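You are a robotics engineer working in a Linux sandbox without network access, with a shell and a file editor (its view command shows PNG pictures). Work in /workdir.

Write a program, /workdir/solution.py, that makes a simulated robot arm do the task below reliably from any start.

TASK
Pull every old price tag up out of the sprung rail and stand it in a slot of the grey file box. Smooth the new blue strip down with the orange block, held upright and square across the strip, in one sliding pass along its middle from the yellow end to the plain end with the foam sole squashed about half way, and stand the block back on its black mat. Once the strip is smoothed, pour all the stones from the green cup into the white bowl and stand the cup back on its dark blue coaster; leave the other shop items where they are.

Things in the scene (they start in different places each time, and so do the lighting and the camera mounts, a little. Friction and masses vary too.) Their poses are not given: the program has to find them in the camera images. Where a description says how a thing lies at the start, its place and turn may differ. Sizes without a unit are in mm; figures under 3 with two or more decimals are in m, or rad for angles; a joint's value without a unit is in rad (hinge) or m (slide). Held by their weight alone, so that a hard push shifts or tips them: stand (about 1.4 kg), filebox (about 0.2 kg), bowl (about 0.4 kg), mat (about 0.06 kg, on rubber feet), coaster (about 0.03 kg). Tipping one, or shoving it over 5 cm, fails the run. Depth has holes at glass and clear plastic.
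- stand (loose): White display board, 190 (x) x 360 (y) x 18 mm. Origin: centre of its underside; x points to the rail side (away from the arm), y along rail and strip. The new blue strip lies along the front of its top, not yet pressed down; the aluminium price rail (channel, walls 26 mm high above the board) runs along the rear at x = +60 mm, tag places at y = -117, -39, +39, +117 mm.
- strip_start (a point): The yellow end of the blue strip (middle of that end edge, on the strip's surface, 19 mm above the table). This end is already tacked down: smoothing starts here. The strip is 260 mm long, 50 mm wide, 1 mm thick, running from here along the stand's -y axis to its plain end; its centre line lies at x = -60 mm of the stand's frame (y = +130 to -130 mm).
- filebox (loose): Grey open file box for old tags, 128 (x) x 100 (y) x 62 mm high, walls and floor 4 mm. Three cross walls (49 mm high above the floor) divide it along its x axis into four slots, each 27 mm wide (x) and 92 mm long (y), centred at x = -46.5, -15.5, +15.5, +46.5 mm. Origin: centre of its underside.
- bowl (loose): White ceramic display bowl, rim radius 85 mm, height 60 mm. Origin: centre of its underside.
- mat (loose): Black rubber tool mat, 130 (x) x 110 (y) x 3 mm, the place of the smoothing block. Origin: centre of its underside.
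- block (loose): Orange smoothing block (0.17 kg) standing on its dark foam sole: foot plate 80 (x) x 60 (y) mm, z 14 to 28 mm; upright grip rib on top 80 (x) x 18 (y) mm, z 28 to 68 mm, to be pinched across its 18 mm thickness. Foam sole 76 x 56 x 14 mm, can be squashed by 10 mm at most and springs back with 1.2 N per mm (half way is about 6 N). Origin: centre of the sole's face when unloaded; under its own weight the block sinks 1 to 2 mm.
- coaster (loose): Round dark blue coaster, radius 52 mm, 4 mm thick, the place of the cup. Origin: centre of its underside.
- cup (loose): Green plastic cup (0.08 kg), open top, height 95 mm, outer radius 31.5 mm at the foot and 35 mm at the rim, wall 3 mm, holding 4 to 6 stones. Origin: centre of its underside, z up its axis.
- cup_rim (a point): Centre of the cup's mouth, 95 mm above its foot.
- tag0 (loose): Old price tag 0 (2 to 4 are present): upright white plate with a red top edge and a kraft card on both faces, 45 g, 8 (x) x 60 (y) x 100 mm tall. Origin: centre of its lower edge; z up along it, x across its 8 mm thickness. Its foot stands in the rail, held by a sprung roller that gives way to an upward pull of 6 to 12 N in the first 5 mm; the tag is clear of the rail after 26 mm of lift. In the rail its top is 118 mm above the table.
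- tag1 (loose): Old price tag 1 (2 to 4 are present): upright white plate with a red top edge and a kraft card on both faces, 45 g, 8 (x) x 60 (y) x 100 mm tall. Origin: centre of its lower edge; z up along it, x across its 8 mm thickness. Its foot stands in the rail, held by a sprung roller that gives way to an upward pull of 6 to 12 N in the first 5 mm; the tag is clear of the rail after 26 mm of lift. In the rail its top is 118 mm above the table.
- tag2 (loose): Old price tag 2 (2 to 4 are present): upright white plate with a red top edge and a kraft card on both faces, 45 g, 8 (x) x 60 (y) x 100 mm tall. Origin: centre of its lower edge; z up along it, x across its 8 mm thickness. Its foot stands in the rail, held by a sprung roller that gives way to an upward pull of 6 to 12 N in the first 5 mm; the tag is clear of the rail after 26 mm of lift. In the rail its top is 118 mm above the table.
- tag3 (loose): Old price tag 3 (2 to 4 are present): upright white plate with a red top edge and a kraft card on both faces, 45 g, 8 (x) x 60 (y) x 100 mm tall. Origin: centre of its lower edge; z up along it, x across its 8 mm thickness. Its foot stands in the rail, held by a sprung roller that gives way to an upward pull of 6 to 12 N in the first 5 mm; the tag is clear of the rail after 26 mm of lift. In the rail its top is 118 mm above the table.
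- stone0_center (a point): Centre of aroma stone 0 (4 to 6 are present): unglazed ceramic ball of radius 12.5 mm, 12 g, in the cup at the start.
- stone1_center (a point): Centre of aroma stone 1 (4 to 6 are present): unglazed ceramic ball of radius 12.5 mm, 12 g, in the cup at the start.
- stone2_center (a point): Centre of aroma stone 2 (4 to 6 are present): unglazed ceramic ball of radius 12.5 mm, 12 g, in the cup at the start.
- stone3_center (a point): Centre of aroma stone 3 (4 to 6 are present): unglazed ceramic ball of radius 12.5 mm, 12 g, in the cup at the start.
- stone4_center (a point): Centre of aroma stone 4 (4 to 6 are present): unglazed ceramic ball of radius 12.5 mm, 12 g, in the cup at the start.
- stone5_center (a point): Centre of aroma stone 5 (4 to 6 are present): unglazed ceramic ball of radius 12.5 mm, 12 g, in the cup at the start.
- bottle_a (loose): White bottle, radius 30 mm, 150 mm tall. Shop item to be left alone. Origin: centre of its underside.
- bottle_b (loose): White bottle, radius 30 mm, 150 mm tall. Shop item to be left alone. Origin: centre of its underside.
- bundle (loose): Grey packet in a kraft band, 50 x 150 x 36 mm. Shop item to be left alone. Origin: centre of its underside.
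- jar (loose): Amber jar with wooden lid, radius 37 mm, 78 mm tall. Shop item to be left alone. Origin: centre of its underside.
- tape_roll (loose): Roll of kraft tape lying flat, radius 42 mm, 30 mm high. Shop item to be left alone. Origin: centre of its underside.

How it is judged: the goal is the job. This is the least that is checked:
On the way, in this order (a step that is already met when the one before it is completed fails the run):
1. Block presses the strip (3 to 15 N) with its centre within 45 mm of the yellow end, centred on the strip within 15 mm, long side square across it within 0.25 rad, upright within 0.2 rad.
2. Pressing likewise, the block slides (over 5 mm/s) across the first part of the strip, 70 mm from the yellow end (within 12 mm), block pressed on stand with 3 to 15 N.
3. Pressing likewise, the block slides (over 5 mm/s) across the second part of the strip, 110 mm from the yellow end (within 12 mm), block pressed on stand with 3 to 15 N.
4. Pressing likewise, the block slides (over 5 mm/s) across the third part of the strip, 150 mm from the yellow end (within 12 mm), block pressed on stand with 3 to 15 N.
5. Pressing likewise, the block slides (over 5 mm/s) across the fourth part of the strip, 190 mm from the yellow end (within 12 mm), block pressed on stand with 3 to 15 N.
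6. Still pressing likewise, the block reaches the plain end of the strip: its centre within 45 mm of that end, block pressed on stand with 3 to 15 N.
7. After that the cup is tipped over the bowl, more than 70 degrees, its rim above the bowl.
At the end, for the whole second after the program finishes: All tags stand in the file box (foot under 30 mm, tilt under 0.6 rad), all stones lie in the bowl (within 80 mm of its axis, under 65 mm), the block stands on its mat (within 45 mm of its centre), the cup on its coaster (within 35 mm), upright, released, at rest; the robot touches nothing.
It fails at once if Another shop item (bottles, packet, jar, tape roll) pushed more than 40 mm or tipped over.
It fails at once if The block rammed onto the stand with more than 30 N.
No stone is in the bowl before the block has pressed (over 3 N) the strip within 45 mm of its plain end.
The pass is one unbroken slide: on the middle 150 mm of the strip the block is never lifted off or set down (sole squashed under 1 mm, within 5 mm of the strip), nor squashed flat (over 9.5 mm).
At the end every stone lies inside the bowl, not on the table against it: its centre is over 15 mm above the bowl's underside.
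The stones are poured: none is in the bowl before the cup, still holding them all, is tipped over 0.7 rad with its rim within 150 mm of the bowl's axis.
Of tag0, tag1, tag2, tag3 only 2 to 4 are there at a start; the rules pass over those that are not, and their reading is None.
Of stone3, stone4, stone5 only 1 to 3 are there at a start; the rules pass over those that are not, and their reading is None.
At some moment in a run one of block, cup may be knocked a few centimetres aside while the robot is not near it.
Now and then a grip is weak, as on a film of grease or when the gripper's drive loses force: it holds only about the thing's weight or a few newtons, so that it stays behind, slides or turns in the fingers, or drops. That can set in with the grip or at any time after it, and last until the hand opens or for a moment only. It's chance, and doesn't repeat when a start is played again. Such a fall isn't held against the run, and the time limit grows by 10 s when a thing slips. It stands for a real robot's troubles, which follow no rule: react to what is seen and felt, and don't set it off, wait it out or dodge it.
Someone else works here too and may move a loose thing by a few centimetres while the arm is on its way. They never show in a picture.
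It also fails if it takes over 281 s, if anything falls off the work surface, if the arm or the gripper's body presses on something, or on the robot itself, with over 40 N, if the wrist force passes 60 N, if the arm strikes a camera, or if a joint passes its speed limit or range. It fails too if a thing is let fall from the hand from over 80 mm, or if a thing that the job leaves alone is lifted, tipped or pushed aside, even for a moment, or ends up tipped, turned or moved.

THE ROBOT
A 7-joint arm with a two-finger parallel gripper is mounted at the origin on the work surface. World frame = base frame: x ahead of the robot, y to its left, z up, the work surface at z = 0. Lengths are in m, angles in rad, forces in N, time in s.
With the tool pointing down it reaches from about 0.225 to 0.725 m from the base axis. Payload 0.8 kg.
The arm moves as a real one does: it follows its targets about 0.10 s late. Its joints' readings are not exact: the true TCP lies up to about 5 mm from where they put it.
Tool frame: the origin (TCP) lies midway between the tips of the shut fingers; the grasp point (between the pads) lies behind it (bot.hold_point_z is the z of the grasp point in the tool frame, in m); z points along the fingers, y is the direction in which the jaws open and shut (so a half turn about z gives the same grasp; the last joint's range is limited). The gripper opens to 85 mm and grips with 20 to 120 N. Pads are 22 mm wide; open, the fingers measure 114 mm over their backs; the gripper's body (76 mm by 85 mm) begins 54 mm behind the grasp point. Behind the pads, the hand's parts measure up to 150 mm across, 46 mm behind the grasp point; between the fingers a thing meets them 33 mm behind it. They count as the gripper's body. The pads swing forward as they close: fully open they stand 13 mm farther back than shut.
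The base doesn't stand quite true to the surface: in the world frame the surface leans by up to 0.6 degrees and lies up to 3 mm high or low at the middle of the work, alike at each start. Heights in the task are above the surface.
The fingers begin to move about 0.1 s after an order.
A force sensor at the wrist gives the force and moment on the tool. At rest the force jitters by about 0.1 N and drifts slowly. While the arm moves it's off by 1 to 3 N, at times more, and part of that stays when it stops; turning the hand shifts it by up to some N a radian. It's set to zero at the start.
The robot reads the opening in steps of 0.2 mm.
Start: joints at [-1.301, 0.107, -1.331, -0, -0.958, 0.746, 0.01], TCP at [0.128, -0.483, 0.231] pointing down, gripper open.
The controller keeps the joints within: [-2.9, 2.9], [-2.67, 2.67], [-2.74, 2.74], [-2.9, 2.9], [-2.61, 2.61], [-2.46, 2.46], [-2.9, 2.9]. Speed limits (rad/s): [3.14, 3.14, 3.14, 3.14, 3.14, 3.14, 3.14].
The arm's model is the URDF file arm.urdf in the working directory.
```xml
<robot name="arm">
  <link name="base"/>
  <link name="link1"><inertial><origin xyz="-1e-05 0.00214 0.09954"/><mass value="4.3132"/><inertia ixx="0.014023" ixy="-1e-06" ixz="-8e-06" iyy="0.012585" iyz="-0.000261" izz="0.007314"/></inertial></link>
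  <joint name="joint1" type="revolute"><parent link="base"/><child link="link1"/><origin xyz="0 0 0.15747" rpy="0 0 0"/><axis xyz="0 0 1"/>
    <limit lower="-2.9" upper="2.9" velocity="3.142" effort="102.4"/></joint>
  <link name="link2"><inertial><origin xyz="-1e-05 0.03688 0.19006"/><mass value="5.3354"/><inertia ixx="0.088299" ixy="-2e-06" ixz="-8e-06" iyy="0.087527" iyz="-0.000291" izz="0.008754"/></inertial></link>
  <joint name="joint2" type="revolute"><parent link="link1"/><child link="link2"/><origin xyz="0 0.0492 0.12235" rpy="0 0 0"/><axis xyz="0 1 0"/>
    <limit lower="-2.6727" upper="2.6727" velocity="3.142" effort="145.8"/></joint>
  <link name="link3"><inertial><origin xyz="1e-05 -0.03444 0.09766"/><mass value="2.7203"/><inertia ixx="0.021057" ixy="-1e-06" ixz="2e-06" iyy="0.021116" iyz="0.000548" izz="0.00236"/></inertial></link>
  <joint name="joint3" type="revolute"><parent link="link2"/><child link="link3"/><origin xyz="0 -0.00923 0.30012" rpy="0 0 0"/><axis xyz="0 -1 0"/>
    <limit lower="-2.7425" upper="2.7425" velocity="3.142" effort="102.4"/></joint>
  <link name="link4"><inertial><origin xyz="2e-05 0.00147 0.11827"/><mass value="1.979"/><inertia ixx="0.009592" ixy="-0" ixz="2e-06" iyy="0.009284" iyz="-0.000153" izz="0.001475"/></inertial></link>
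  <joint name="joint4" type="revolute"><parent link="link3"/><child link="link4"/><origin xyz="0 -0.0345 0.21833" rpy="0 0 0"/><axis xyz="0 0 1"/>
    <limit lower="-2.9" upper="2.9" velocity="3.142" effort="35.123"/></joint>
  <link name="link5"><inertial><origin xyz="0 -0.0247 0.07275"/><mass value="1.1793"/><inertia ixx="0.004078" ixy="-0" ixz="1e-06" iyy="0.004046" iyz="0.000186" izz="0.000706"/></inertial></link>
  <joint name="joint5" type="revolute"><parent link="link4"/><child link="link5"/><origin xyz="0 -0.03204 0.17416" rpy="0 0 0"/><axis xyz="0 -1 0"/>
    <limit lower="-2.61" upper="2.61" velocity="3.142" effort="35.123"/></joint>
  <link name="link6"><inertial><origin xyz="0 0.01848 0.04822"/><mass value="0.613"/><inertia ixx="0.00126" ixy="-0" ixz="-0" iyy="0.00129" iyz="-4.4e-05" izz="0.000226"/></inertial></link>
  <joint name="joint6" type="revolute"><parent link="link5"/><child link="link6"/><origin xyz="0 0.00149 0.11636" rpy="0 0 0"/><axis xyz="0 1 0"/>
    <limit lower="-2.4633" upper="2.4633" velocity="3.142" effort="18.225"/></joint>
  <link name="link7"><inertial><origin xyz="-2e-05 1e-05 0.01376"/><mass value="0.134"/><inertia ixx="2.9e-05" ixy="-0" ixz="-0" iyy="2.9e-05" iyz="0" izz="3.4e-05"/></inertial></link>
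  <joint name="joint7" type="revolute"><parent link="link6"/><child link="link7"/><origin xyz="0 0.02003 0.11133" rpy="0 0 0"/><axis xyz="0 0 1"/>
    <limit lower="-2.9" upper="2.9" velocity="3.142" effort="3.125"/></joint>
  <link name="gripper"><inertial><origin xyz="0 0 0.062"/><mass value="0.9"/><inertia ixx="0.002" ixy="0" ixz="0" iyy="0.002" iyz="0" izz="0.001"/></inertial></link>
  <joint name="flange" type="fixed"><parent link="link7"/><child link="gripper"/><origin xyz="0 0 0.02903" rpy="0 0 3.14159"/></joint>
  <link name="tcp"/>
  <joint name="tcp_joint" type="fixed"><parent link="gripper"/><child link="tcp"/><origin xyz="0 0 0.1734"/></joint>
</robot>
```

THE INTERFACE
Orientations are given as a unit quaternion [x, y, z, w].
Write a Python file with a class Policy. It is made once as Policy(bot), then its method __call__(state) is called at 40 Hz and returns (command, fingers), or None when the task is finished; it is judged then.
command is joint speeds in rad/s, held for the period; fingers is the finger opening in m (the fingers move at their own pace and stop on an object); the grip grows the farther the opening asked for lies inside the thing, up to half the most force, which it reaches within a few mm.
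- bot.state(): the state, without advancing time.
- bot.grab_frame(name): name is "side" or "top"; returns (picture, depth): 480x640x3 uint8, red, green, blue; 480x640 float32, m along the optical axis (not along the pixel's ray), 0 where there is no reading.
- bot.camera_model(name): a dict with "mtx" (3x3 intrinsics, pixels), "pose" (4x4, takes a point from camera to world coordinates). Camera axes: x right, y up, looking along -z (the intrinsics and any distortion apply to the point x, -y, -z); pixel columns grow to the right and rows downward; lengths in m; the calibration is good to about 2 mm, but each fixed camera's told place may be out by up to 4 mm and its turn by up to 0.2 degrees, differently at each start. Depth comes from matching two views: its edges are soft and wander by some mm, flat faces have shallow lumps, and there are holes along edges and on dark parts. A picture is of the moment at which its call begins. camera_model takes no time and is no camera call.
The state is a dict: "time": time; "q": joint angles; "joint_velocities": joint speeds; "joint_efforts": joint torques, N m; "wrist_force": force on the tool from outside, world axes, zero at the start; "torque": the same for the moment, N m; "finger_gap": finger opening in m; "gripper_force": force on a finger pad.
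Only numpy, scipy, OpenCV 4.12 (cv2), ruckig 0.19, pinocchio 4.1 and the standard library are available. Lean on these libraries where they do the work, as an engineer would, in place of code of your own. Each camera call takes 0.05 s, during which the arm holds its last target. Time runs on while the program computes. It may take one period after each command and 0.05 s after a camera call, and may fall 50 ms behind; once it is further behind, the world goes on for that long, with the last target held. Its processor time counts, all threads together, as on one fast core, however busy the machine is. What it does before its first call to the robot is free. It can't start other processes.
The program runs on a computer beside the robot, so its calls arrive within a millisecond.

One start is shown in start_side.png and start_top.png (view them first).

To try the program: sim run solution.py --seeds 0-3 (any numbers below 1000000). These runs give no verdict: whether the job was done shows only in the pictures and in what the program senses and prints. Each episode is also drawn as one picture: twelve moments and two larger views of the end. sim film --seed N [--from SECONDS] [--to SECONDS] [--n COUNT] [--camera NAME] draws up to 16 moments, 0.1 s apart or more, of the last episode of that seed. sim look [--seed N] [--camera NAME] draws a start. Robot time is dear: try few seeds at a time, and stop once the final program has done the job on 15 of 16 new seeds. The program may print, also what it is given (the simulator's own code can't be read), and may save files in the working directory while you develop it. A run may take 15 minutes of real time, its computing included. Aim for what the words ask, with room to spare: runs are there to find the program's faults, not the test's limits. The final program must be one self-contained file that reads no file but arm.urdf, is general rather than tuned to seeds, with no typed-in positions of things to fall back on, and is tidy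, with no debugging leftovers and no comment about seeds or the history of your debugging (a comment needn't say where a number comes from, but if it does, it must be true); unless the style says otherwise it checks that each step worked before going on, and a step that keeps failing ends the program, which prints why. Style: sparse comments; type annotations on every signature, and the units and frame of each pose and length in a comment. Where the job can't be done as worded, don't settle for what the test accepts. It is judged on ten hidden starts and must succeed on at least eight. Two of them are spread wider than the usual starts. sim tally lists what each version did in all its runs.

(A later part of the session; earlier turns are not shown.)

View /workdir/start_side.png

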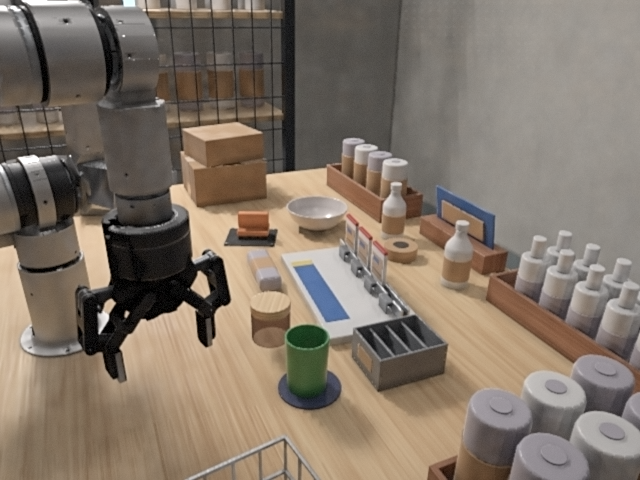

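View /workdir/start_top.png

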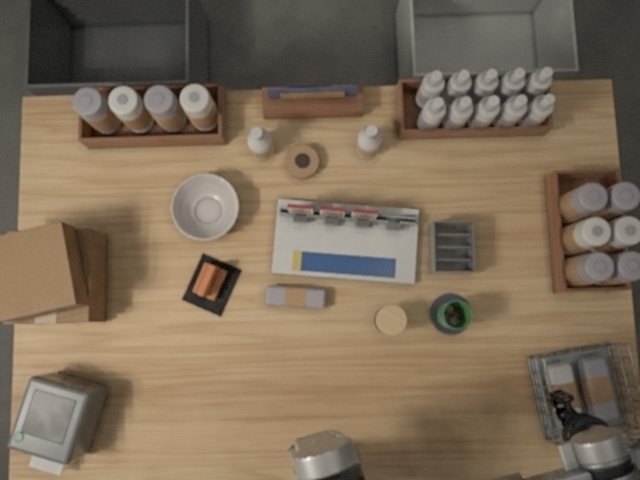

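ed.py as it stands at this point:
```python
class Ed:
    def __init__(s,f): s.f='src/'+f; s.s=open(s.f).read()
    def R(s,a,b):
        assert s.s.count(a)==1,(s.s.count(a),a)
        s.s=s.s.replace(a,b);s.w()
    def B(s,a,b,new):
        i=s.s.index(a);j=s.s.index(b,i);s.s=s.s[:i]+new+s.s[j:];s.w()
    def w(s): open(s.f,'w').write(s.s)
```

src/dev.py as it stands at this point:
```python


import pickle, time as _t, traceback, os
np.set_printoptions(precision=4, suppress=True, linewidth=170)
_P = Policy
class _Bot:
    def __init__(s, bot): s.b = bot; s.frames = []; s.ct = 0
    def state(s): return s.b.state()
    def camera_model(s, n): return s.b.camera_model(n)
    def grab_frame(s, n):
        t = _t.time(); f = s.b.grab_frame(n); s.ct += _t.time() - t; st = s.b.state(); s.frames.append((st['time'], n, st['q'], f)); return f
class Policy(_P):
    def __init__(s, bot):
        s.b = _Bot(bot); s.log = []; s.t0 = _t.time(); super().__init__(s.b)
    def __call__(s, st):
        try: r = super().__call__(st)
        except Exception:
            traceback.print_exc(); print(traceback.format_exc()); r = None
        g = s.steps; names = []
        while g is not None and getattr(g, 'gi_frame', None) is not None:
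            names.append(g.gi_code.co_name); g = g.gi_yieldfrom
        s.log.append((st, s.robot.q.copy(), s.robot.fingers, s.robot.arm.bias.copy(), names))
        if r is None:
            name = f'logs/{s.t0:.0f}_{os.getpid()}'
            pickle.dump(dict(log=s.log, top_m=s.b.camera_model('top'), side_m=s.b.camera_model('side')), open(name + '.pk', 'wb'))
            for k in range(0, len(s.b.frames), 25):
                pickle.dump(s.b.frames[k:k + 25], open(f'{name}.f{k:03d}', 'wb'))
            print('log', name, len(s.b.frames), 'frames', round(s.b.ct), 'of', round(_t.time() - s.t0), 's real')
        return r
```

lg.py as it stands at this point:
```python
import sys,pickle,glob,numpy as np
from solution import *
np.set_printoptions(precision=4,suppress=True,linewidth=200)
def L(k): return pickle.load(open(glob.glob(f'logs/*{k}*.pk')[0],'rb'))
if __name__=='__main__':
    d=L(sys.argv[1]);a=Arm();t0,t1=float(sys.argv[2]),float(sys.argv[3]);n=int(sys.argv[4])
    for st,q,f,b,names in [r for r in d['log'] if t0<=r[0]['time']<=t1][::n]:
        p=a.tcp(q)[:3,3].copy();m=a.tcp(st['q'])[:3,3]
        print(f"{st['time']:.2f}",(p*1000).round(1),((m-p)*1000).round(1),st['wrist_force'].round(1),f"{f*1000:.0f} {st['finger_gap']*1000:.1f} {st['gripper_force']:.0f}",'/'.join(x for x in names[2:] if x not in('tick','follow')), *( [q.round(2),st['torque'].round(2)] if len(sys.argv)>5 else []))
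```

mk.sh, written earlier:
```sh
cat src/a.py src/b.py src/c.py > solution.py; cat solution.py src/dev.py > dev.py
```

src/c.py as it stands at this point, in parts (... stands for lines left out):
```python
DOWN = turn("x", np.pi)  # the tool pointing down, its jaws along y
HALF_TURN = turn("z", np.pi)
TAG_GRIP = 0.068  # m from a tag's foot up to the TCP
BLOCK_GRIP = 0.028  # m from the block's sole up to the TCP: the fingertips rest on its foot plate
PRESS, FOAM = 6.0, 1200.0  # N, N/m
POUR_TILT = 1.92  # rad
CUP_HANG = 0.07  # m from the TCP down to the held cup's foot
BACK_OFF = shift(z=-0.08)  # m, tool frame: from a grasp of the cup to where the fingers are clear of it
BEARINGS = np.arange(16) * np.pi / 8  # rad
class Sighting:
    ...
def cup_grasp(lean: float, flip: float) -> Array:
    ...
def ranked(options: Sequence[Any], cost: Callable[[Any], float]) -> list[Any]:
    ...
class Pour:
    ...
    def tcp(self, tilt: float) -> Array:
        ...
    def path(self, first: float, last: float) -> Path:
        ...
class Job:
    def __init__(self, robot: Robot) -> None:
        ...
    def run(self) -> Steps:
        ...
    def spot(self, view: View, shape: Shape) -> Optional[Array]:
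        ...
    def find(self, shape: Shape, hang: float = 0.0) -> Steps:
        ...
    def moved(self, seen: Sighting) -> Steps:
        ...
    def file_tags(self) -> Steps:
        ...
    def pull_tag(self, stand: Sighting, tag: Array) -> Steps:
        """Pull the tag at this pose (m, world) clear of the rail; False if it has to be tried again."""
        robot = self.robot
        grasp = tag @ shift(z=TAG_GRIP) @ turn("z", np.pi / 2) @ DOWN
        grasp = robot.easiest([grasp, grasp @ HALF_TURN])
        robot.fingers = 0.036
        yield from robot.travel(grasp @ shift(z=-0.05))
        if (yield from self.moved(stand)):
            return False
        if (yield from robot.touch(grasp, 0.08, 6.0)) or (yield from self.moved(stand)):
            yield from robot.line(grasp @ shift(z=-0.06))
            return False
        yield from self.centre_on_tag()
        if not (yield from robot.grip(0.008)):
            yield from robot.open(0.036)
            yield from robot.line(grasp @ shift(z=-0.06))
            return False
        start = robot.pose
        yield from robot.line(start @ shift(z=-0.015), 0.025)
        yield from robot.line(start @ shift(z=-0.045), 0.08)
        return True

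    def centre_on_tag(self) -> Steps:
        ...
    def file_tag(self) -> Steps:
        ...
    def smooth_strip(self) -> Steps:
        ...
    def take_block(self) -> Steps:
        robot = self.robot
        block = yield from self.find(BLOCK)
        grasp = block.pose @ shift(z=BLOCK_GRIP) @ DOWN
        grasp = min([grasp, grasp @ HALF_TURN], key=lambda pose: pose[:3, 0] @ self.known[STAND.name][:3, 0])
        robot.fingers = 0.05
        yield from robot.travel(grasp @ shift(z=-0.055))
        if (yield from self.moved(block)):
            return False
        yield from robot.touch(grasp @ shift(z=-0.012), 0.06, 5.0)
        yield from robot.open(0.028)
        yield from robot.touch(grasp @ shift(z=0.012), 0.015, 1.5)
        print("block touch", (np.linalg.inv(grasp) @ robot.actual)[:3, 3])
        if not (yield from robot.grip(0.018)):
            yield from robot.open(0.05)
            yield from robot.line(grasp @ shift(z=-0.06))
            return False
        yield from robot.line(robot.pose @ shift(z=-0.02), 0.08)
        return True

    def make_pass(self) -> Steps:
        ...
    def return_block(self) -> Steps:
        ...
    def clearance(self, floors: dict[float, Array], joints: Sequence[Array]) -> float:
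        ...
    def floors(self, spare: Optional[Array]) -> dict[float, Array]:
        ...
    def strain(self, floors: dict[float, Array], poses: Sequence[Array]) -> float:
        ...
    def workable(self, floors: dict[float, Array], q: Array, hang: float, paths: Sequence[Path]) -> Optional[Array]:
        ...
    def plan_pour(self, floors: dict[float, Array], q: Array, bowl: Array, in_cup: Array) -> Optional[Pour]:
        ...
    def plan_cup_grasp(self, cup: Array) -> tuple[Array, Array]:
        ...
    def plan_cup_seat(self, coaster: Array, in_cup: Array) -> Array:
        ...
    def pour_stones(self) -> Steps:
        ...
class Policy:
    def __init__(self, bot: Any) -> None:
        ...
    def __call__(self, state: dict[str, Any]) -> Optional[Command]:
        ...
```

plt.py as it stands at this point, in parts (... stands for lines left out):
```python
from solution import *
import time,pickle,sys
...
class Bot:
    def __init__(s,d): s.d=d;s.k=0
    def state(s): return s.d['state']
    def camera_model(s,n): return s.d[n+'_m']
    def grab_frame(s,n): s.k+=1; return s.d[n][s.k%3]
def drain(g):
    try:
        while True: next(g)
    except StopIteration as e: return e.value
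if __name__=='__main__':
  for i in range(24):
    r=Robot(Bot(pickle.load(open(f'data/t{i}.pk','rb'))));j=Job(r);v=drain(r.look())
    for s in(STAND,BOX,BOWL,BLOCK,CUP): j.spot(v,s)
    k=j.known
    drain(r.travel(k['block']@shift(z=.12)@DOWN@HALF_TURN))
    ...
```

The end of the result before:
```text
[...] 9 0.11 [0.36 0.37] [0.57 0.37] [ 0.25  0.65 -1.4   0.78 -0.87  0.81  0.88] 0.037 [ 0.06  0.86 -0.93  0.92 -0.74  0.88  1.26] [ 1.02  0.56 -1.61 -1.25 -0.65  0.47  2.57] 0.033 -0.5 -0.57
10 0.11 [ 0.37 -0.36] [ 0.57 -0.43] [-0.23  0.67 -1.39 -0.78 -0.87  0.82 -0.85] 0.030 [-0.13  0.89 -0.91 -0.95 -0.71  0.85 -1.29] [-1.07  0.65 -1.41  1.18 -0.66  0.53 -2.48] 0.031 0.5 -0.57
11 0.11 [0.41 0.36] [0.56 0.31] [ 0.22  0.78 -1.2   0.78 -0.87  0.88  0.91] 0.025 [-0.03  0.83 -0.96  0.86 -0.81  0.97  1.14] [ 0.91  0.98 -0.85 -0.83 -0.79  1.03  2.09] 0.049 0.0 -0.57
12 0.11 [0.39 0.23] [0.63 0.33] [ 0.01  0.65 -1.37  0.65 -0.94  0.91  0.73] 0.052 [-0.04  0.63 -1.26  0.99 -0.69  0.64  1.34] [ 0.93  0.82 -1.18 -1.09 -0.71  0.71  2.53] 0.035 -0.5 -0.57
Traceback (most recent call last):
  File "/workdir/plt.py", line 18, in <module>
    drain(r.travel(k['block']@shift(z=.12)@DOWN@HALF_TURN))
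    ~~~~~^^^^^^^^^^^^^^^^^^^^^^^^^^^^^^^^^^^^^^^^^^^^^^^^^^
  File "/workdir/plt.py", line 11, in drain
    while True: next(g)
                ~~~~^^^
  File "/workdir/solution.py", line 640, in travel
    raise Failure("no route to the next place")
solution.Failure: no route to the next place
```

```bash
cd /workdir; python3 - <<'E'
from ed import Ed
c=Ed('c.py')
c.R("min([grasp, grasp @ HALF_TURN], key=lambda pose: pose[:3, 0] @ self.known[STAND.name][:3, 0])","robot.easiest([grasp, grasp @ HALF_TURN])")
E
sed -i "s/drain(r.travel(k\['block'\]@shift(z=.12)@DOWN@HALF_TURN))/g=k['block']@shift(z=.12)@DOWN;drain(r.travel(r.easiest([g,g@HALF_TURN])))/; s/range(24)/range(13,24)/" plt.py; sh mk.sh; python3 plt.py && time sim run dev.py --seeds 1-3
```

```text
13 0.10 [ 0.46 -0.32] [ 0.65 -0.23] [-1.15  0.61 -1.44  0.87 -0.83  0.74  0.98] 0.036 [-0.89  0.61 -1.28  0.98 -0.72  0.66  1.31] [ 0.11  0.72 -1.33 -1.11 -0.72  0.66  2.56] 0.034 -0.5 -0.57
14 0.11 [ 0.4  -0.33] [ 0.55 -0.43] [-0.16  0.71 -1.32 -0.75 -0.89  0.86 -0.83] 0.046 [-0.13  0.84 -0.99 -0.95 -0.72  0.82 -1.27] [-1.09  0.62 -1.44  1.18 -0.67  0.54 -2.5 ] 0.027 0.5 -0.57
15 0.10 [ 0.39 -0.23] [ 0.6  -0.38] [ 0.01  0.65 -1.39 -0.64 -0.94  0.89 -0.7 ] 0.041 [-0.05  0.59 -1.37 -1.04 -0.67  0.56 -1.33] [-1.    0.9  -1.02  1.05 -0.72  0.8  -2.48] 0.028 0.5 -0.57
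16 0.11 [0.36 0.27] [ 0.55 -0.4 ] [ 1.17  0.65 -1.39 -0.65 -0.94  0.89 -0.71] 0.038 [-0.09  0.81 -1.02 -0.94 -0.75  0.82 -1.24] [-1.08  0.55 -1.53  1.19 -0.67  0.52 -2.52] 0.036 0.5 -0.57
17 0.10 [ 0.29 -0.32] [ 0.47 -0.39] [-0.31  0.64 -1.4  -0.59 -0.96  0.91 -0.64] 0.044 [-0.17  0.94 -0.81 -0.8  -0.82  1.13 -1.04] [-1.14  0.72 -1.19  0.87 -0.81  0.84 -2.06] 0.052 0.0 -0.57
18 0.09 [ 0.42 -0.34] [0.63 0.33] [-0.17  0.77 -1.23 -0.75 -0.88  0.89 -0.86] 0.049 [ 1.    0.85 -0.98 -0.96 -0.72  0.79 -1.3 ] [ 0.06  0.7  -1.34  1.16 -0.67  0.57 -2.48] 0.035 0.5 -0.57
19 0.10 [0.4 0.2] [ 0.62 -0.25] [-0.03  0.66 -1.34  0.62 -0.95  0.92  0.71] 0.056 [-0.93  0.6  -1.3   0.98 -0.73  0.68  1.27] [ 0.09  0.67 -1.42 -1.12 -0.72  0.63  2.59] 0.038 -0.5 -0.57
20 0.10 [0.35 0.39] [0.53 0.4 ] [ 0.3   0.64 -1.4   0.8  -0.87  0.79  0.92] 0.046 [ 0.11  0.74 -1.1   0.93 -0.75  0.81  1.26] [ 1.11  0.55 -1.6  -1.2  -0.68  0.52  2.58] 0.034 -0.5 -0.57
21 0.09 [ 0.4  -0.42] [ 0.61 -0.35] [-0.31  0.78 -1.21 -0.82 -0.84  0.84 -0.95] 0.025 [ 0.    0.6  -1.34 -1.02 -0.68  0.6  -1.32] [-0.96  0.84 -1.11  1.07 -0.72  0.76 -2.49] 0.029 0.5 -0.57
22 0.10 [0.34 0.31] [ 0.61 -0.29] [ 1.24  0.74 -1.26 -0.61 -0.94  0.96 -0.69] 0.032 [ 0.08  1.01 -0.72 -0.87 -0.77  1.08 -1.16] [-0.83  1.   -0.76  0.86 -0.76  1.03 -1.99] 0.056 0.0 -0.57
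23 0.10 [0.34 0.33] [ 0.61 -0.34] [ 1.25  0.78 -1.19 -0.61 -0.94  0.99 -0.7 ] 0.029 [ 0.03  0.6  -1.34 -1.02 -0.7   0.6  -1.3 ] [-0.95  0.8  -1.16  1.07 -0.73  0.74 -2.5 ] 0.038 0.5 -0.57
seed 1: ran (122.46 s, 0.96 s of it while the program computed)
  peaks (forces smoothed over 0.04 s; joint_speed as a share of its limit): {'wrist_N': 42.79, 'joint_speed': 0.44}; upsets: ['cup knocked at 41.4 s']
  printed:
    given [ 0.0021  0.0003 -0.    ] [-0.0021 -0.0003  0.    ]
    seat [ 0.0004 -0.0007 -0.0009]
    given [ 0.0036  0.0004 -0.    ] [-0.0057 -0.0007  0.    ]
    seat [ 0.0003 -0.0007 -0.0013]
    given [-0. -0.  0.] [-0.0057 -0.0007  0.    ]
    seat [ 0.0002 -0.0004 -0.0019]
    given [ 0.  0. -0.] [-0.0057 -0.0007  0.    ]
    seat [ 0.0033 -0.0009 -0.1077]
    block touch [-0.      0.0006 -0.0031]
    press 6.268133331926268 [ 0.0011 -0.0004  0.0043] 82.925 [ 0.096   0.5512 -0.9909]
    end [0.0931 1.6849 7.6064] [ 0.1752  0.0664 -0.2334] 89.625
    mat [ 0.0003  0.0001 -0.002 ]
    block left [0.0759 0.1724 0.0332] [ 0.2754 -0.9613  0.0038]
    cup gap 0.06636399999999999 66.48205231488106 107.4917
    bowl moved False 112.775
    Stopped: there is no room to stand the cup on its coaster.
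    log logs/1799224929_15076 99 frames 44 of 261 s real
seed 2: ran (76.81 s, 0.61 s of it while the program computed)
  peaks (forces smoothed over 0.04 s; joint_speed as a share of its limit): {'wrist_N': 6.96, 'joint_speed': 0.45}; upsets: ['cup knocked at 55.0 s']
  printed:
    given [-0.0026  0.0003 -0.    ] [ 0.0026 -0.0003  0.    ]
    seat [-0.0001  0.0003  0.0001]
    given [ 0. -0.  0.] [ 0.0026 -0.0003  0.    ]
    dropped tag 26.0167
    given [-0.0002  0.     -0.    ] [ 0.0028 -0.0003  0.    ]
    seat [-0.0001  0.0003 -0.0044]
    given [ 0.0001 -0.      0.    ] [ 0.0026 -0.0003  0.    ]
    seat [-0.0001  0.0004  0.    ]
    block touch [-0.0002  0.0002 -0.0002]
    press 5.8242362778712495 [-0.0011  0.0006  0.0059] 75.2667 [-0.2191  0.1595 -1.633 ]
    Stopped: the arm cannot follow the path it needs.
    log logs/1799224929_15075 66 frames 32 of 181 s real
seed 3: ran (104.91 s, 0.93 s of it while the program computed)
  peaks (forces smoothed over 0.04 s; joint_speed as a share of its limit): {'wrist_N': 6.68, 'joint_speed': 0.57}; upsets: ['bowl was moved 25 mm at 3.5 s', 'cup knocked at 36.4 s']
  printed:
    given [ 0.  0. -0.] [-0. -0.  0.]
    seat [ 0.0003  0.0005 -0.0008]
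    given [ 0.0014  0.     -0.    ] [-0.0014 -0.      0.    ]
    seat [ 0.0003  0.0003 -0.0012]
    given [-0. -0.  0.] [-0.0014 -0.      0.    ]
    seat [ 0.0003  0.0003 -0.0015]
    given [ 0.  0. -0.] [-0.0014 -0.      0.    ]
    seat [ 0.0002  0.0002 -0.0017]
    block touch [-0.0001  0.0003  0.0031]
    press 6.390355782194103 [ 0.0012 -0.0002  0.008 ] 86.55 [-0.3032 -0.1988 -1.5409]
    end [0.4422 1.4967 5.4884] [ 0.4619  0.217  -0.0539] 93.25
    mat [0.0002 0.0001 0.0045]
    block left [-0.0019  0.0031  0.0263] [-0.0659 -0.9978  0.0099]
    Stopped: there is no room to take the cup and pour from it.
    log logs/1799224929_15077 82 frames 36 of 220 s real
seed 1 drawn, picture: /workdir/pics/film_30_1.png
seed 2 drawn, picture: /workdir/pics/film_30_2.png
seed 3 drawn, picture: /workdir/pics/film_30_3.png
3 run

real	4m29.357s
user	0m0.023s
sys	0m0.011s
```

View /workdir/pics/film_30_1.png

View /workdir/pics/film_30_3.png

```bash
cd /workdir; python3 lg.py 15076 56 72 8; echo; python3 lg.py 15075 21 27 5;echo; python3 lg.py 15075 74 77 20 q; echo; python3 lg.py 15076 82.5 90 8
```

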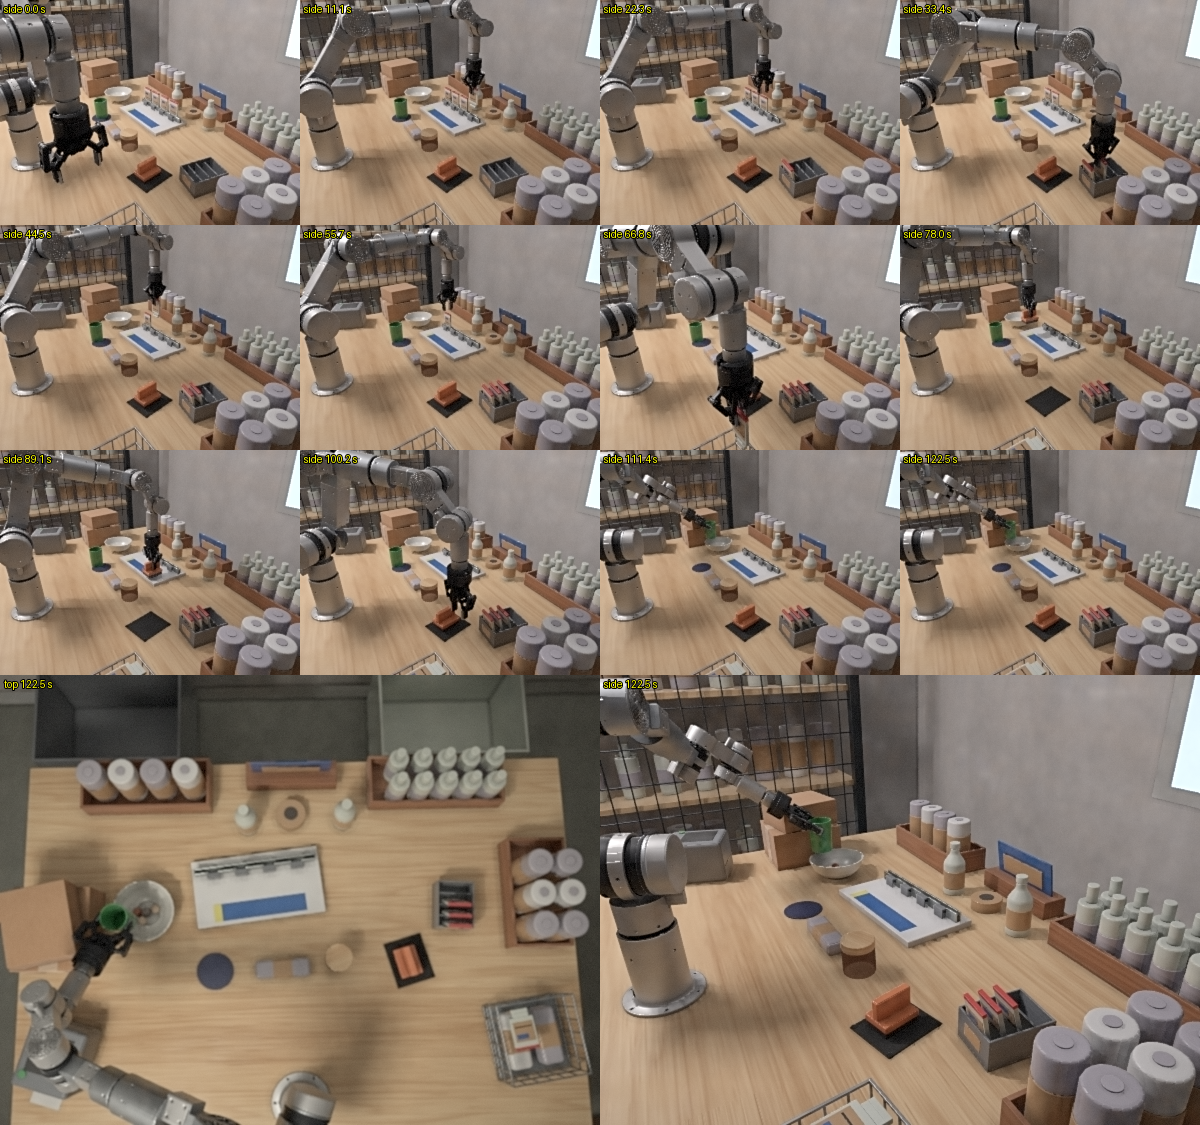

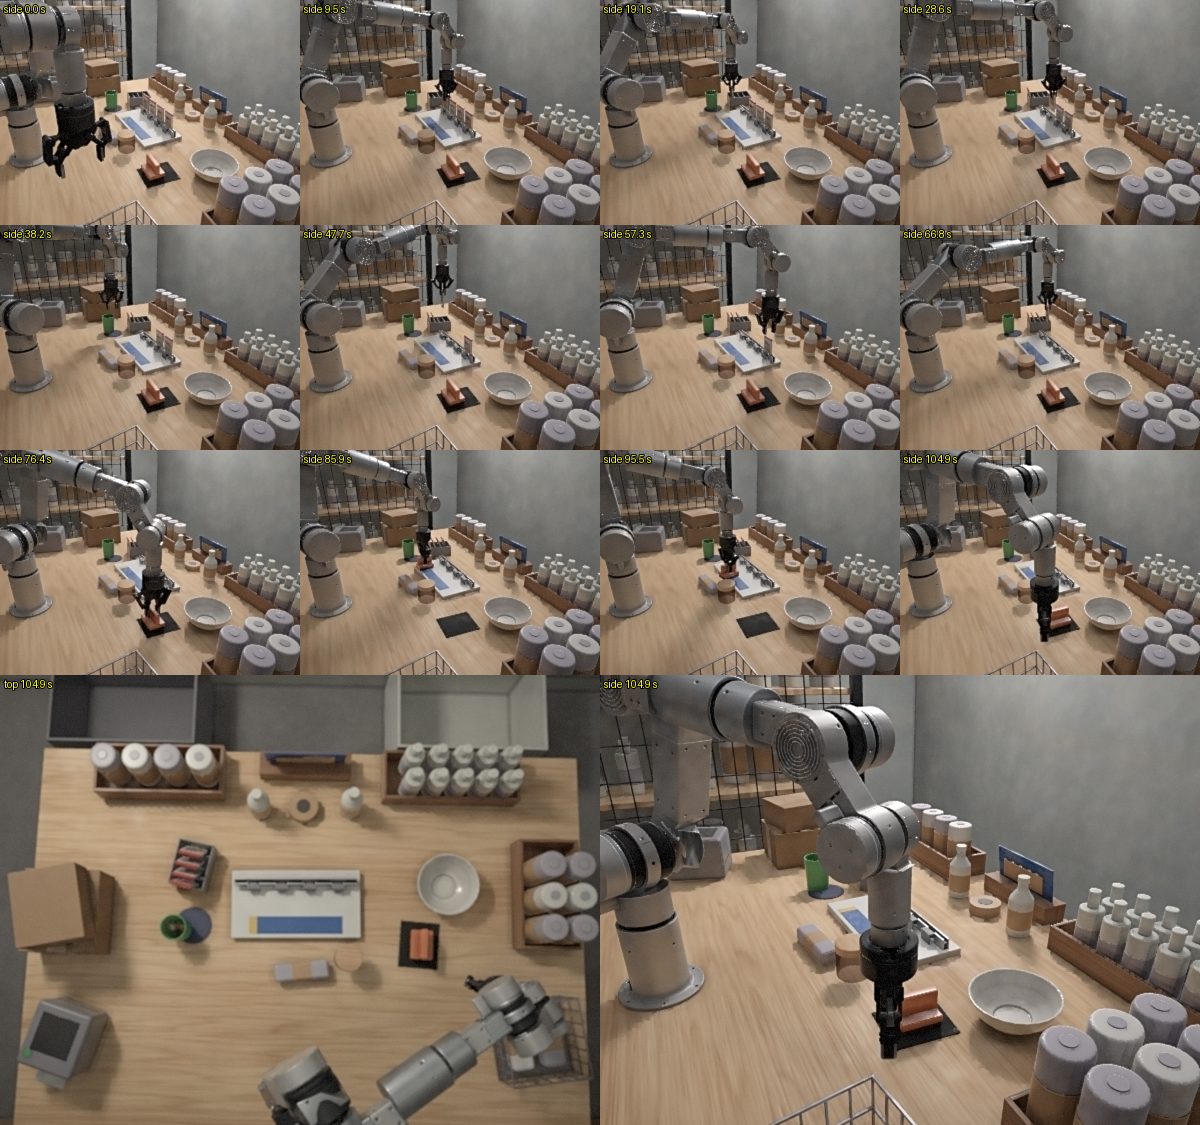

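```text
56.00 [636.5 241.1 134.5] [ 0.6 -0.4  1.3] [ 0.2 -0.1  0.8] 36 35.9 0 pull_tag/touch/line
56.20 [636.5 241.1 119.8] [ 1.5  0.2 11.3] [ 0.2 -0.4  1.4] 36 35.9 0 pull_tag/touch/line
56.40 [636.5 241.1 103.8] [-0.4 -0.1  8.6] [-0.2 -0.7  0.6] 36 35.9 0 pull_tag/touch/line
56.60 [636.5 241.   88.4] [0.3 0.2 8.7] [-0.6 -1.6  0. ] 36 35.9 0 pull_tag/touch/line
56.80 [636.5 241.   85.8] [-1.  -0.3 -1.1] [ 0.  -0.2 -0.4] 36 35.9 0 pull_tag/touch/wait
57.00 [636.5 241.   85.8] [ 0.2  0.1 -0.3] [ 0.  -0.4  0.5] 36 35.9 0 pull_tag/moved/wait
57.30 [636.5 241.   85.8] [-0.1  0.1 -0.8] [ 0.1 -0.2 -0.1] 36 35.9 0 pull_tag/centre_on_tag/feel
57.50 [636.5 241.   85.8] [ 0.   0.1 -0.5] [-0.2 -0.2  0.4] 23 30.1 0 pull_tag/centre_on_tag/step_to
57.70 [636.5 241.   85.8] [ 0.3  0.2 -0.2] [0.1 0.  0.5] 18 21.2 0 pull_tag/centre_on_tag/step_to
57.90 [636.5 241.   85.8] [ 0.3  0.3 -0. ] [0.2 0.1 0.7] 14 16.7 0 pull_tag/centre_on_tag/step_to
58.10 [636.5 241.   85.8] [ 0.3  0.2 -0.2] [-0.1 -0.5  0.6] 9 12.4 0 pull_tag/centre_on_tag/step_to
58.30 [636.5 241.   85.8] [-0.1  0.1 -0.5] [-0.1 -0.1 -0.2] 5 7.9 1 pull_tag/centre_on_tag/step_to
58.50 [636.5 241.   85.8] [-0.   0.1 -0.3] [ 0.  -0.1  0.1] 1 7.1 59 pull_tag/centre_on_tag/step_to
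58.70 [636.5 241.   85.8] [ 0.   0.1 -0.3] [ 0.1 -0.2  0.4] 0 7.1 59 pull_tag/centre_on_tag/step_to
58.90 [636.5 241.   85.8] [ 0.   0.1 -0.3] [ 0.1 -0.1  0.3] 0 7.1 59 pull_tag/centre_on_tag/step_to
59.10 [636.5 241.   85.8] [-0.   0.1 -0.4] [ 0.1 -0.1  0.4] 0 7.1 59 pull_tag/grip
59.30 [636.5 241.   85.8] [ 0.   0.1 -0.3] [ 0.1 -0.1  0.3] 0 7.1 59 pull_tag/grip
59.50 [636.5 241.   88.8] [ 0.   0.1 -3.3] [ 0.2 -0.1  0.3] 0 7.1 59 pull_tag/line
59.70 [636.5 241.   93.8] [-0.2 -0.3 -6.2] [ 1.4  0.7 -6.6] 0 7.1 58 pull_tag/line
59.90 [636.5 241.1  98.8] [-1.9 -0.4 -4. ] [-1.4 -0.2 -2.3] 0 7.1 59 pull_tag/line
60.10 [636.5 241.1 101. ] [-0.7 -0.2  0.7] [-1.8 -1.2  1.4] 0 7.1 60 pull_tag/line
60.30 [636.5 241.1 112.8] [-0.2  0.2 -9. ] [-0.2 -0.5 -1. ] 0 7.1 59 pull_tag/line
60.50 [636.5 241.1 128.3] [ 2.1  0.9 -7. ] [ 0.3 -1.1 -0.2] 0 7.1 59 pull_tag/line
60.70 [636.5 241.1 130.8] [1.4 0.6 1.3] [0.  0.2 0.4] 0 7.1 59 file_tag/find/look/wait
61.10 [636.5 241.1 132.2] [ 0.   0.2 -1.1] [-0.2  0.1 -0.2] 0 7.1 59 file_tag/travel
61.30 [636.5 241.1 159.3] [ -1.9  -0.5 -22.7] [ 0.5 -0.8 -1.5] 0 7.1 59 file_tag/travel
61.50 [636.5 241.1 201.4] [  0.8   0.4 -22. ] [ 0.6 -1.6 -0.5] 0 7.1 59 file_tag/travel
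61.70 [636.5 241.1 213.5] [ 1.8  0.6 -0.4] [ 0.7 -1.1  0.4] 0 7.1 59 file_tag/travel
61.90 [638.5 234.4 213.5] [-2.1  6.7  0.3] [-0.1  0.7  0.2] 0 7.1 59 file_tag/travel
62.10 [649.1 193.  213.5] [-7.  29.8 -0. ] [-0.2 -1.   0.7] 0 7.1 59 file_tag/travel
62.30 [661.7 114.2 213.5] [-6.7 49.4 -1. ] [-2.6  1.4 -0. ] 0 7.1 59 file_tag/travel
62.50 [664.5  25.3 213.5] [ 0.3 49.9 -0.7] [-0.3 -0.  -2.3] 0 7.1 59 file_tag/travel
62.70 [655.4 -62.4 213.5] [ 7.  48.8 -0.4] [ 2.  -0.5 -0.8] 0 7.1 59 file_tag/travel
62.90 [ 634.8 -147.2  213.5] [13.4 47.  -0.3] [ 1.4  0.5 -0. ] 0 7.1 59 file_tag/travel
63.10 [ 603.3 -227.7  213.5] [19.4 44.3 -0.1] [ 1.3 -2.3  0.9] 0 7.1 59 file_tag/travel
63.30 [ 561.7 -302.4  213.5] [25.  40.8  0.1] [ 2.3  1.1 -1.1] 0 7.1 59 file_tag/travel
63.50 [ 511.  -370.2  213.5] [30.  36.7  0.2] [-0.2 -0.5  0.6] 0 7.1 59 file_tag/travel
63.70 [ 452.2 -430.   213.5] [34.4 31.9  0.5] [0.9 0.9 1.6] 0 7.1 59 file_tag/travel
63.90 [ 386.6 -480.7  213.5] [37.9 26.7  0.6] [ 1.2 -1.5 -0. ] 0 7.1 59 file_tag/travel
64.10 [ 316.  -521.4  213.5] [40.2 20.8  0.7] [-0.3  1.4  1.3] 0 7.1 59 file_tag/travel
64.30 [ 261.  -545.2  213.5] [26.4  9.8  1. ] [ 0.2 -1.5  0.1] 0 7.1 59 file_tag/travel
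64.50 [ 238.6 -553.   213.5] [6.8 1.6 1.2] [-0.7 -0.1  0.9] 0 7.1 59 file_tag/travel
64.70 [ 237.7 -553.3  212.2] [-0.2 -0.4  1.8] [0.3 0.2 0.1] 0 7.1 59 file_tag/travel
64.90 [ 237.7 -553.3  187.7] [ 0.1 -0.7 18.7] [ 0.4 -0.6  1.9] 0 7.1 59 file_tag/travel
65.10 [ 237.7 -553.3  165.3] [ 1.  -2.4 16.8] [ 0.2 -1.9 13.8] 0 7.1 62 file_tag/travel
65.30 [ 237.7 -553.3  164.4] [ 1.  -2.5 17.5] [-3.   6.9 38.9] 0 7.1 66 file_tag/moved/wait
65.60 [ 237.7 -553.3  164.4] [ 1.  -2.5 17.5] [-3.   6.9 38.5] 0 7.1 66 file_tag/touch/feel
65.80 [ 238.6 -555.9  181.9] [0. 0. 0.] [-3.2  7.8 42.6] 0 7.1 67 file_tag/touch/line
66.00 [ 238.6 -555.9  181.9] [ 0.6 -0.4  0.3] [-0.3  0.   6.9] 0 7.1 61 file_tag/touch/feel
66.20 [ 238.6 -555.8  179.5] [ 0.5 -0.5  2.6] [-0.2 -0.1  6. ] 0 7.1 61 file_tag/touch/line
66.40 [ 239.1 -556.4  182.1] [-0. -0. -0.] [-0.5  0.7  9.9] 0 7.1 61 file_tag/line
66.60 [ 239.1 -556.3  183.1] [-0.   0.1 -0.9] [-0.2  0.   6. ] 14 7.1 61 file_tag/open
66.80 [ 237.9 -556.5  183.1] [ 0.8  1.8 -3.3] [-0.5  0.3 -0.4] 14 13.9 0 file_tag/line
67.00 [ 230.1 -557.8  183.1] [ 5.7  1.3 -1.4] [0.1 0.3 0.2] 14 13.9 0 file_tag/line
67.20 [ 227.3 -558.3  183.3] [ 0.7 -0.7  0.6] [-0.  -0.1  0.4] 14 13.9 0 file_tag/line
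67.40 [ 227.2 -558.   198.4] [ -0.4   0.9 -13.6] [ 0.6 -0.1 -0.5] 14 13.9 0 file_tag/line
67.60 [ 227.  -557.4  222.4] [  0.4  -1.  -12.9] [-0.8  1.1  0.6] 14 13.9 0 file_tag/line
67.80 [ 226.9 -557.   242. ] [ 0.1 -0.5 -9.1] [ 0.5 -0.   0.5] 14 13.9 0 file_tag/line
68.00 [ 226.9 -557.   243.1] [ 0.2 -0.7  0.9] [ 0.1 -0.2  0.9] 14 13.9 0 find/look/wait
68.35 [ 226.9 -557.   243.1] [-0.1  0.1  0.2] [ 0.3 -0.1  0.2] 14 13.9 0 take_block/find/look/wait
68.70 [ 226.9 -557.   253. ] [-0.2  0.5 -9. ] [ 0.3 -0.9  0.1] 50 23.5 0 take_block/travel
68.90 [ 226.9 -557.   277.8] [  0.1  -0.4 -12.7] [-0.1 -0.6  0.6] 50 49.8 0 take_block/travel
69.10 [ 227.  -556.9  280.9] [ 0.2 -1.2  1.4] [-0.2 -0.5  0.6] 50 50.0 0 take_block/travel
69.30 [ 239.9 -544.1  280.9] [-11.  -11.   -0.4] [-0.6 -1.3 -0.6] 50 50.0 0 take_block/travel
69.50 [ 272.6 -507.2  280.9] [-19.9 -23.3  -0.9] [-2.2  2.  -0.7] 50 50.0 0 take_block/travel
69.70 [ 303.3 -465.4  280.9] [-16.5 -24.6   0.3] [0.9 0.7 0.1] 50 50.0 0 take_block/travel
69.90 [ 328.9 -422.2  280.9] [-13.4 -25.2   0.8] [-1.7  1.1 -1.4] 50 50.0 0 take_block/travel
70.10 [ 349.4 -378.1  280.9] [-10.2 -25.4   1.2] [ 2.1 -0.7  0.4] 50 50.0 0 take_block/travel
70.30 [ 364.8 -333.9  280.9] [ -6.6 -24.7   1.5] [0.1 2.2 0.9] 50 50.0 0 take_block/travel
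70.50 [ 372.1 -305.6  280.9] [ -1.3 -11.7   2.3] [ 1.8  1.6 -0.3] 50 50.0 0 take_block/travel
70.70 [ 372.8 -302.8  280.8] [1.5 0.5 2.5] [0.3 1.  0.2] 50 50.0 0 take_block/travel
70.90 [ 372.8 -302.8  262.7] [ 0.7 -0.1 15.5] [-0.   0.1  1.2] 50 50.0 0 take_block/travel
71.10 [ 372.8 -302.8  205.6] [ 0.7 -0.4 37.4] [-0.6 -2.5  1.4] 50 50.0 0 take_block/travel
71.30 [ 372.8 -302.8  132.5] [ 0.7 -0.3 42.2] [-0.7 -0.9  1.9] 50 50.0 0 take_block/travel
71.50 [ 372.8 -302.8   91. ] [-1.2  1.4 19.3] [ 1.3  2.3 -0.4] 50 50.0 0 take_block/travel
71.70 [ 372.8 -302.8   84.6] [-0.5  0.8  1.3] [ 0.5  0.  -0. ] 50 50.0 0 take_block/moved/wait
72.00 [ 372.8 -302.8   84.6] [ 0.8 -0.5  1.1] [0.4 0.5 0.2] 50 50.0 0 take_block/touch/feel

21.02 [669.   73.6 139.3] [ 1.3 -0.1  3.7] [0.7 0.9 0.8] 36 35.9 0 pull_tag/travel
21.14 [669.   73.6 139.3] [-0.  -0.5  0.1] [-0.5 -0.3 -0.3] 36 35.9 0 pull_tag/touch/wait
21.37 [669.   73.6 139.3] [ 0.4 -0.5  0.2] [-0.4  0.2  0.2] 36 35.9 0 pull_tag/touch/feel
21.49 [669.   73.6 138.7] [ 0.2 -0.4  0.6] [ 0.1 -0.  -0. ] 36 35.9 0 pull_tag/touch/line
21.62 [669.   73.5 131.3] [ 0.6 -0.3  7.4] [-0.7  0.2  0.1] 36 35.9 0 pull_tag/touch/line
21.74 [669.1  73.5 121.3] [ 1.  -0.1 10.5] [-0.3  0.1  1.6] 36 35.9 0 pull_tag/touch/line
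21.87 [669.1  73.4 111.3] [-0.5 -0.   8.2] [ 0.4 -1.4  0.6] 36 35.9 0 pull_tag/touch/line
21.99 [669.1  73.3 101.3] [-0.   0.1  8.7] [ 0.7 -0.8 -0. ] 36 35.9 0 pull_tag/touch/line
22.12 [669.2  73.3  91.8] [0.2 0.1 8.5] [-0.3 -0.6  1.1] 36 35.9 0 pull_tag/touch/line
22.24 [669.2  73.3  89.3] [-0.5 -0.   1.6] [-0.  -1.  -0.9] 36 35.9 0 pull_tag/touch/line
22.37 [669.2  73.3  89.3] [-0.6 -0.  -0.9] [ 0.4 -0.4 -0.1] 36 35.9 0 pull_tag/touch/wait
22.49 [669.2  73.3  89.3] [0.5 0.1 0.1] [-0.1  0.2  0.2] 36 35.9 0 pull_tag/moved/wait
22.72 [669.2  73.3  89.3] [0.5 0.1 0.1] [-0.1  0.2  0.5] 36 35.9 0 pull_tag/centre_on_tag/feel
22.84 [669.2  73.3  89.3] [-0.  -0.  -0.7] [-0.4  0.1 -0.2] 36 35.9 0 pull_tag/centre_on_tag/feel
22.97 [669.2  73.3  89.3] [ 0.4  0.1 -0. ] [-0.4 -0.  -0. ] 24 35.9 0 pull_tag/centre_on_tag/step_to
23.09 [669.2  73.3  89.3] [ 0.1  0.  -0.5] [-0.2  0.1 -0. ] 21 23.9 0 pull_tag/centre_on_tag/step_to
23.22 [669.2  73.3  89.3] [ 0.3  0.1 -0.2] [0.2 0.1 0.3] 18 21.2 0 pull_tag/centre_on_tag/step_to
23.34 [669.2  73.3  89.3] [ 0.1  0.  -0.4] [-0.  -0.1  0.3] 16 18.4 0 pull_tag/centre_on_tag/step_to
23.47 [669.2  73.3  89.3] [ 0.3  0.1 -0.3] [-0.2  0.1  0.3] 13 15.6 0 pull_tag/centre_on_tag/step_to
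23.59 [669.2  73.3  89.3] [ 0.2  0.1 -0.3] [0.3 0.  0.6] 10 13.0 0 pull_tag/centre_on_tag/step_to
23.72 [669.2  73.3  89.3] [ 0.1  0.  -0.4] [-0.2  0.1  0.3] 7 10.2 0 pull_tag/centre_on_tag/step_to
23.84 [669.2  73.3  89.3] [ 0.   0.  -0.3] [-0.2 -0.1  0. ] 5 7.7 19 pull_tag/centre_on_tag/step_to
23.97 [669.2  73.3  89.3] [ 0.   0.  -0.3] [-0.5 -0.   0.5] 2 7.1 59 pull_tag/centre_on_tag/step_to
24.09 [669.2  73.3  89.3] [ 0.   0.1 -0.3] [-0.4  0.2  0.7] 0 7.1 59 pull_tag/centre_on_tag/step_to
24.22 [669.2  73.3  89.3] [-0.   0.  -0.4] [-0.1  0.1  0.1] 0 7.9 4 pull_tag/centre_on_tag/step_to
24.34 [669.2  73.3  89.3] [-0.   0.  -0.4] [-0.2  0.   0.1] 0 7.9 4 pull_tag/centre_on_tag/step_to
24.47 [669.2  73.3  89.3] [-0.   0.  -0.4] [-0.2 -0.1  0.2] 0 7.9 4 pull_tag/centre_on_tag/step_to
24.59 [669.2  73.3  89.3] [-0.   0.  -0.4] [-0.1 -0.   0.2] 0 7.9 4 pull_tag/centre_on_tag/step_to
24.72 [669.2  73.3  89.3] [-0.   0.  -0.4] [-0.2  0.   0.2] 0 7.9 4 pull_tag/grip
24.84 [669.2  73.3  89.3] [ 0.   0.1 -0.4] [-0.2  0.1  0.1] 0 7.9 4 pull_tag/grip
24.97 [669.2  73.3  91. ] [-0.   0.1 -2.1] [-0.2  0.1  0.2] 0 7.9 4 pull_tag/line
25.09 [669.2  73.3  94.1] [-0.7 -0.1 -4.3] [-0.5 -0.5 -1. ] 0 7.9 4 pull_tag/line
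25.22 [669.2  73.3  97.2] [ 0.1  0.  -3.1] [-0.   0.4 -0.3] 0 7.9 3 pull_tag/line
25.34 [669.2  73.3 100.4] [ 0.1  0.  -2.8] [-0.8 -0.6 -1. ] 0 7.9 3 pull_tag/line
25.47 [669.2  73.3 103.5] [ 0.1 -0.  -2.9] [-0.7  0.  -0.5] 0 7.9 4 pull_tag/line
25.59 [669.2  73.4 104.3] [ 0.2  0.  -0.6] [-0.6  0.3  0.2] 0 7.9 4 pull_tag/line
25.72 [669.2  73.4 108.4] [ 0.2  0.  -3.8] [-0.4 -0.1  0.1] 0 7.9 4 pull_tag/line
25.84 [669.1  73.4 118.3] [ -0.8  -0.2 -10.2] [-0.9 -0.  -1.1] 0 7.9 4 pull_tag/line
25.97 [669.1  73.5 128.2] [ 0.7 -0.1 -8.5] [-0.1 -0.9 -0.6] 0 7.7 4 pull_tag/line
26.09 [669.1  73.5 130.1] [ 1.4 -0.1  0.1] [-0.6 -0.6  1.4] 30 0.0 0 open
26.22 [669.1  73.5 130.1] [ 1.1 -0.1  1.4] [-0.3  0.4  0.2] 30 13.3 0 open
26.34 [669.1  73.5 130.3] [ 0.4 -0.2  0.9] [-0.2  0.2 -0.2] 30 29.7 0 rise/line
26.47 [669.1  73.5 136.9] [ 0.1 -0.2 -5.6] [ 0.1 -0.2 -0. ] 30 30.1 0 rise/line
26.59 [669.1  73.5 151.4] [ -1.9  -0.3 -16. ] [-0.1 -0.2 -1.4] 30 30.1 0 rise/line
26.72 [669.1  73.5 159.6] [ 0.7 -0.  -7.3] [0.  0.8 0.2] 30 30.1 0 rise/line
26.84 [668.9  73.5 160. ] [2.1 0.1 2.1] [-0.1 -0.2  1. ] 30 30.1 0 find/uncover/travel
26.97 [662.8  74.3 160. ] [ 5.8 -1.  -0.4] [ 0.  -0.5 -0.7] 30 30.1 0 find/uncover/travel

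74.02 [560.4 168.3  44.6] [ 0.4  0.2 -0.3] [-0.6 -0.1  3.6] 0 17.3 61 make_pass/feel [ 0.3   0.46 -1.35 -0.01 -0.69  0.63 -2.71] [0.05 0.05 0.01]
74.52 [560.4 168.3  43.9] [0.4 0.2 0.4] [-0.6 -0.1  3.5] 0 17.3 61 make_pass/feel [ 0.3   0.47 -1.36 -0.01 -0.69  0.63 -2.71] [0.06 0.05 0.02]
75.02 [560.4 168.3  43.1] [0.3 0.2 0.6] [-0.7 -0.2  4.1] 0 17.3 61 make_pass/feel [ 0.3   0.47 -1.36 -0.01 -0.68  0.63 -2.71] [0.06 0.06 0.01]

82.50 [517.1 231.2  42.4] [0.3 0.2 0.7] [-0.4  0.2  4.9] 0 17.3 61 make_pass/wait
82.70 [517.1 231.2  42.4] [0.4 0.2 0.5] [-0.4  0.3  5.2] 0 17.3 61 make_pass/feel
82.90 [517.1 231.2  42.6] [0.3 0.3 0.1] [-0.2  0.2  5.4] 0 17.3 61 make_pass/line
83.10 [517.4 229.2  42.6] [0.1 2.2 0. ] [-0.5  0.1  5.4] 0 17.3 61 make_pass
83.30 [518.4 220.7  42.6] [-0.3  8.5 -0.6] [0.4 3.  5.7] 0 17.3 61 make_pass
83.50 [519.6 210.8  42.7] [ 0.5  8.8 -0.5] [-0.6  1.1  5.5] 0 17.3 61 make_pass
83.70 [520.7 200.8  42.7] [ 0.6  8.7 -0.4] [0.2 2.7 6.2] 0 17.3 61 make_pass
83.90 [521.9 190.9  42.7] [ 0.6  8.7 -0.4] [-0.7  1.8  6. ] 0 17.3 61 make_pass
84.10 [523.1 181.   42.8] [ 0.7  8.6 -0.3] [-0.   1.6  5.8] 0 17.3 61 make_pass
84.30 [524.2 171.   42.8] [ 0.7  8.6 -0.3] [-0.1  2.2  5.4] 0 17.3 61 make_pass
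84.50 [525.4 161.1  42.8] [ 0.7  8.5 -0.3] [-0.1  2.7  5.2] 0 17.3 61 make_pass
84.70 [526.6 151.2  42.8] [ 0.7  8.5 -0.3] [0.5 2.5 6.1] 0 17.3 61 make_pass
84.90 [527.7 141.2  42.9] [ 0.8  8.5 -0.3] [0.7 1.4 6.3] 0 17.3 61 make_pass
85.10 [528.9 131.3  42.9] [ 0.9  8.5 -0.2] [-0.5  1.8  5.6] 0 17.3 61 make_pass
85.30 [530.1 121.4  42.9] [ 0.9  8.4 -0.2] [-0.3  1.8  6.5] 0 17.3 61 make_pass
85.50 [531.2 111.4  42.9] [ 0.9  8.4 -0.2] [0.3 2.5 5.5] 0 17.3 61 make_pass
85.70 [532.4 101.5  43. ] [ 0.9  8.3 -0.2] [-0.6  1.9  6.6] 0 17.3 61 make_pass
85.90 [533.6  91.6  43. ] [ 0.9  8.3 -0.1] [-0.7  2.6  6.3] 0 17.3 61 make_pass
86.10 [534.7  81.6  43. ] [ 0.8  8.3 -0.2] [0.3 2.5 6.3] 0 17.3 61 make_pass
86.30 [535.9  71.7  43. ] [ 0.7  8.3 -0.2] [0.5 1.9 6.2] 0 17.3 61 make_pass
86.50 [537.1  61.8  43.1] [ 0.7  8.2 -0.2] [0.3 2.9 6.5] 0 17.3 61 make_pass
86.70 [538.2  51.8  43.1] [ 0.6  8.2 -0.2] [0.3 2.7 5.9] 0 17.3 61 make_pass
86.90 [539.4  41.9  43.1] [ 0.5  8.1 -0.2] [-0.6  1.4  6.6] 0 17.3 61 make_pass
87.10 [540.6  32.   43.1] [ 0.4  8.1 -0.2] [-1.1  2.5  6.3] 0 17.3 61 make_pass
87.30 [541.7  22.1  43.2] [-0.   8.  -0.1] [0.5 2.9 6. ] 0 17.3 61 make_pass
87.50 [542.9  12.1  43.2] [-0.3  8.  -0.3] [-0.5  2.8  7.3] 0 17.3 61 make_pass
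87.70 [544.1   2.2  43.2] [-0.3  8.  -0.2] [-0.7  1.8  6.7] 0 17.3 61 make_pass
87.90 [545.1  -6.7  43.2] [-0.1  7.  -0.3] [-0.   2.7  6.6] 0 17.3 61 make_pass
88.10 [545.4  -9.1  43.2] [ 0.4  2.7 -0.3] [0.5 1.7 6.8] 0 17.3 61 make_pass
88.30 [545.4  -9.1  43.2] [ 0.4  2.1 -0.3] [0.1 2.2 6.6] 0 17.3 61 make_pass/wait
88.50 [545.4  -9.1  43.2] [ 0.5  2.1 -0.2] [0.1 2.2 6.7] 0 17.3 61 make_pass/feel
88.70 [545.4  -9.1  48. ] [ 0.4  2.1 -4.9] [0.5 2.5 6.1] 0 17.3 61 make_pass/line
88.90 [545.4  -9.1  58. ] [-1.1  1.2 -9.2] [0.7 1.2 0.1] 0 17.3 60 make_pass/line
89.10 [545.4  -9.1  67.5] [-1.   0.6 -7.2] [ 0.1  0.3 -1.5] 0 17.3 60 make_pass/line
89.30 [545.4  -9.1  68.2] [ 0.6  0.2 -0. ] [ 0.4  0.4 -0.9] 0 17.3 60 make_pass/wait
89.50 [545.4  -9.1  68.2] [-0.   0.1 -0.1] [ 0.5  0.7 -1.2] 0 17.3 60 make_pass/feel
89.70 [545.4  -9.1  68.2] [-0.2  0.1 -0.2] [ 0.2  0.4 -1.3] 0 17.3 60 return_block/find/look/wait
```

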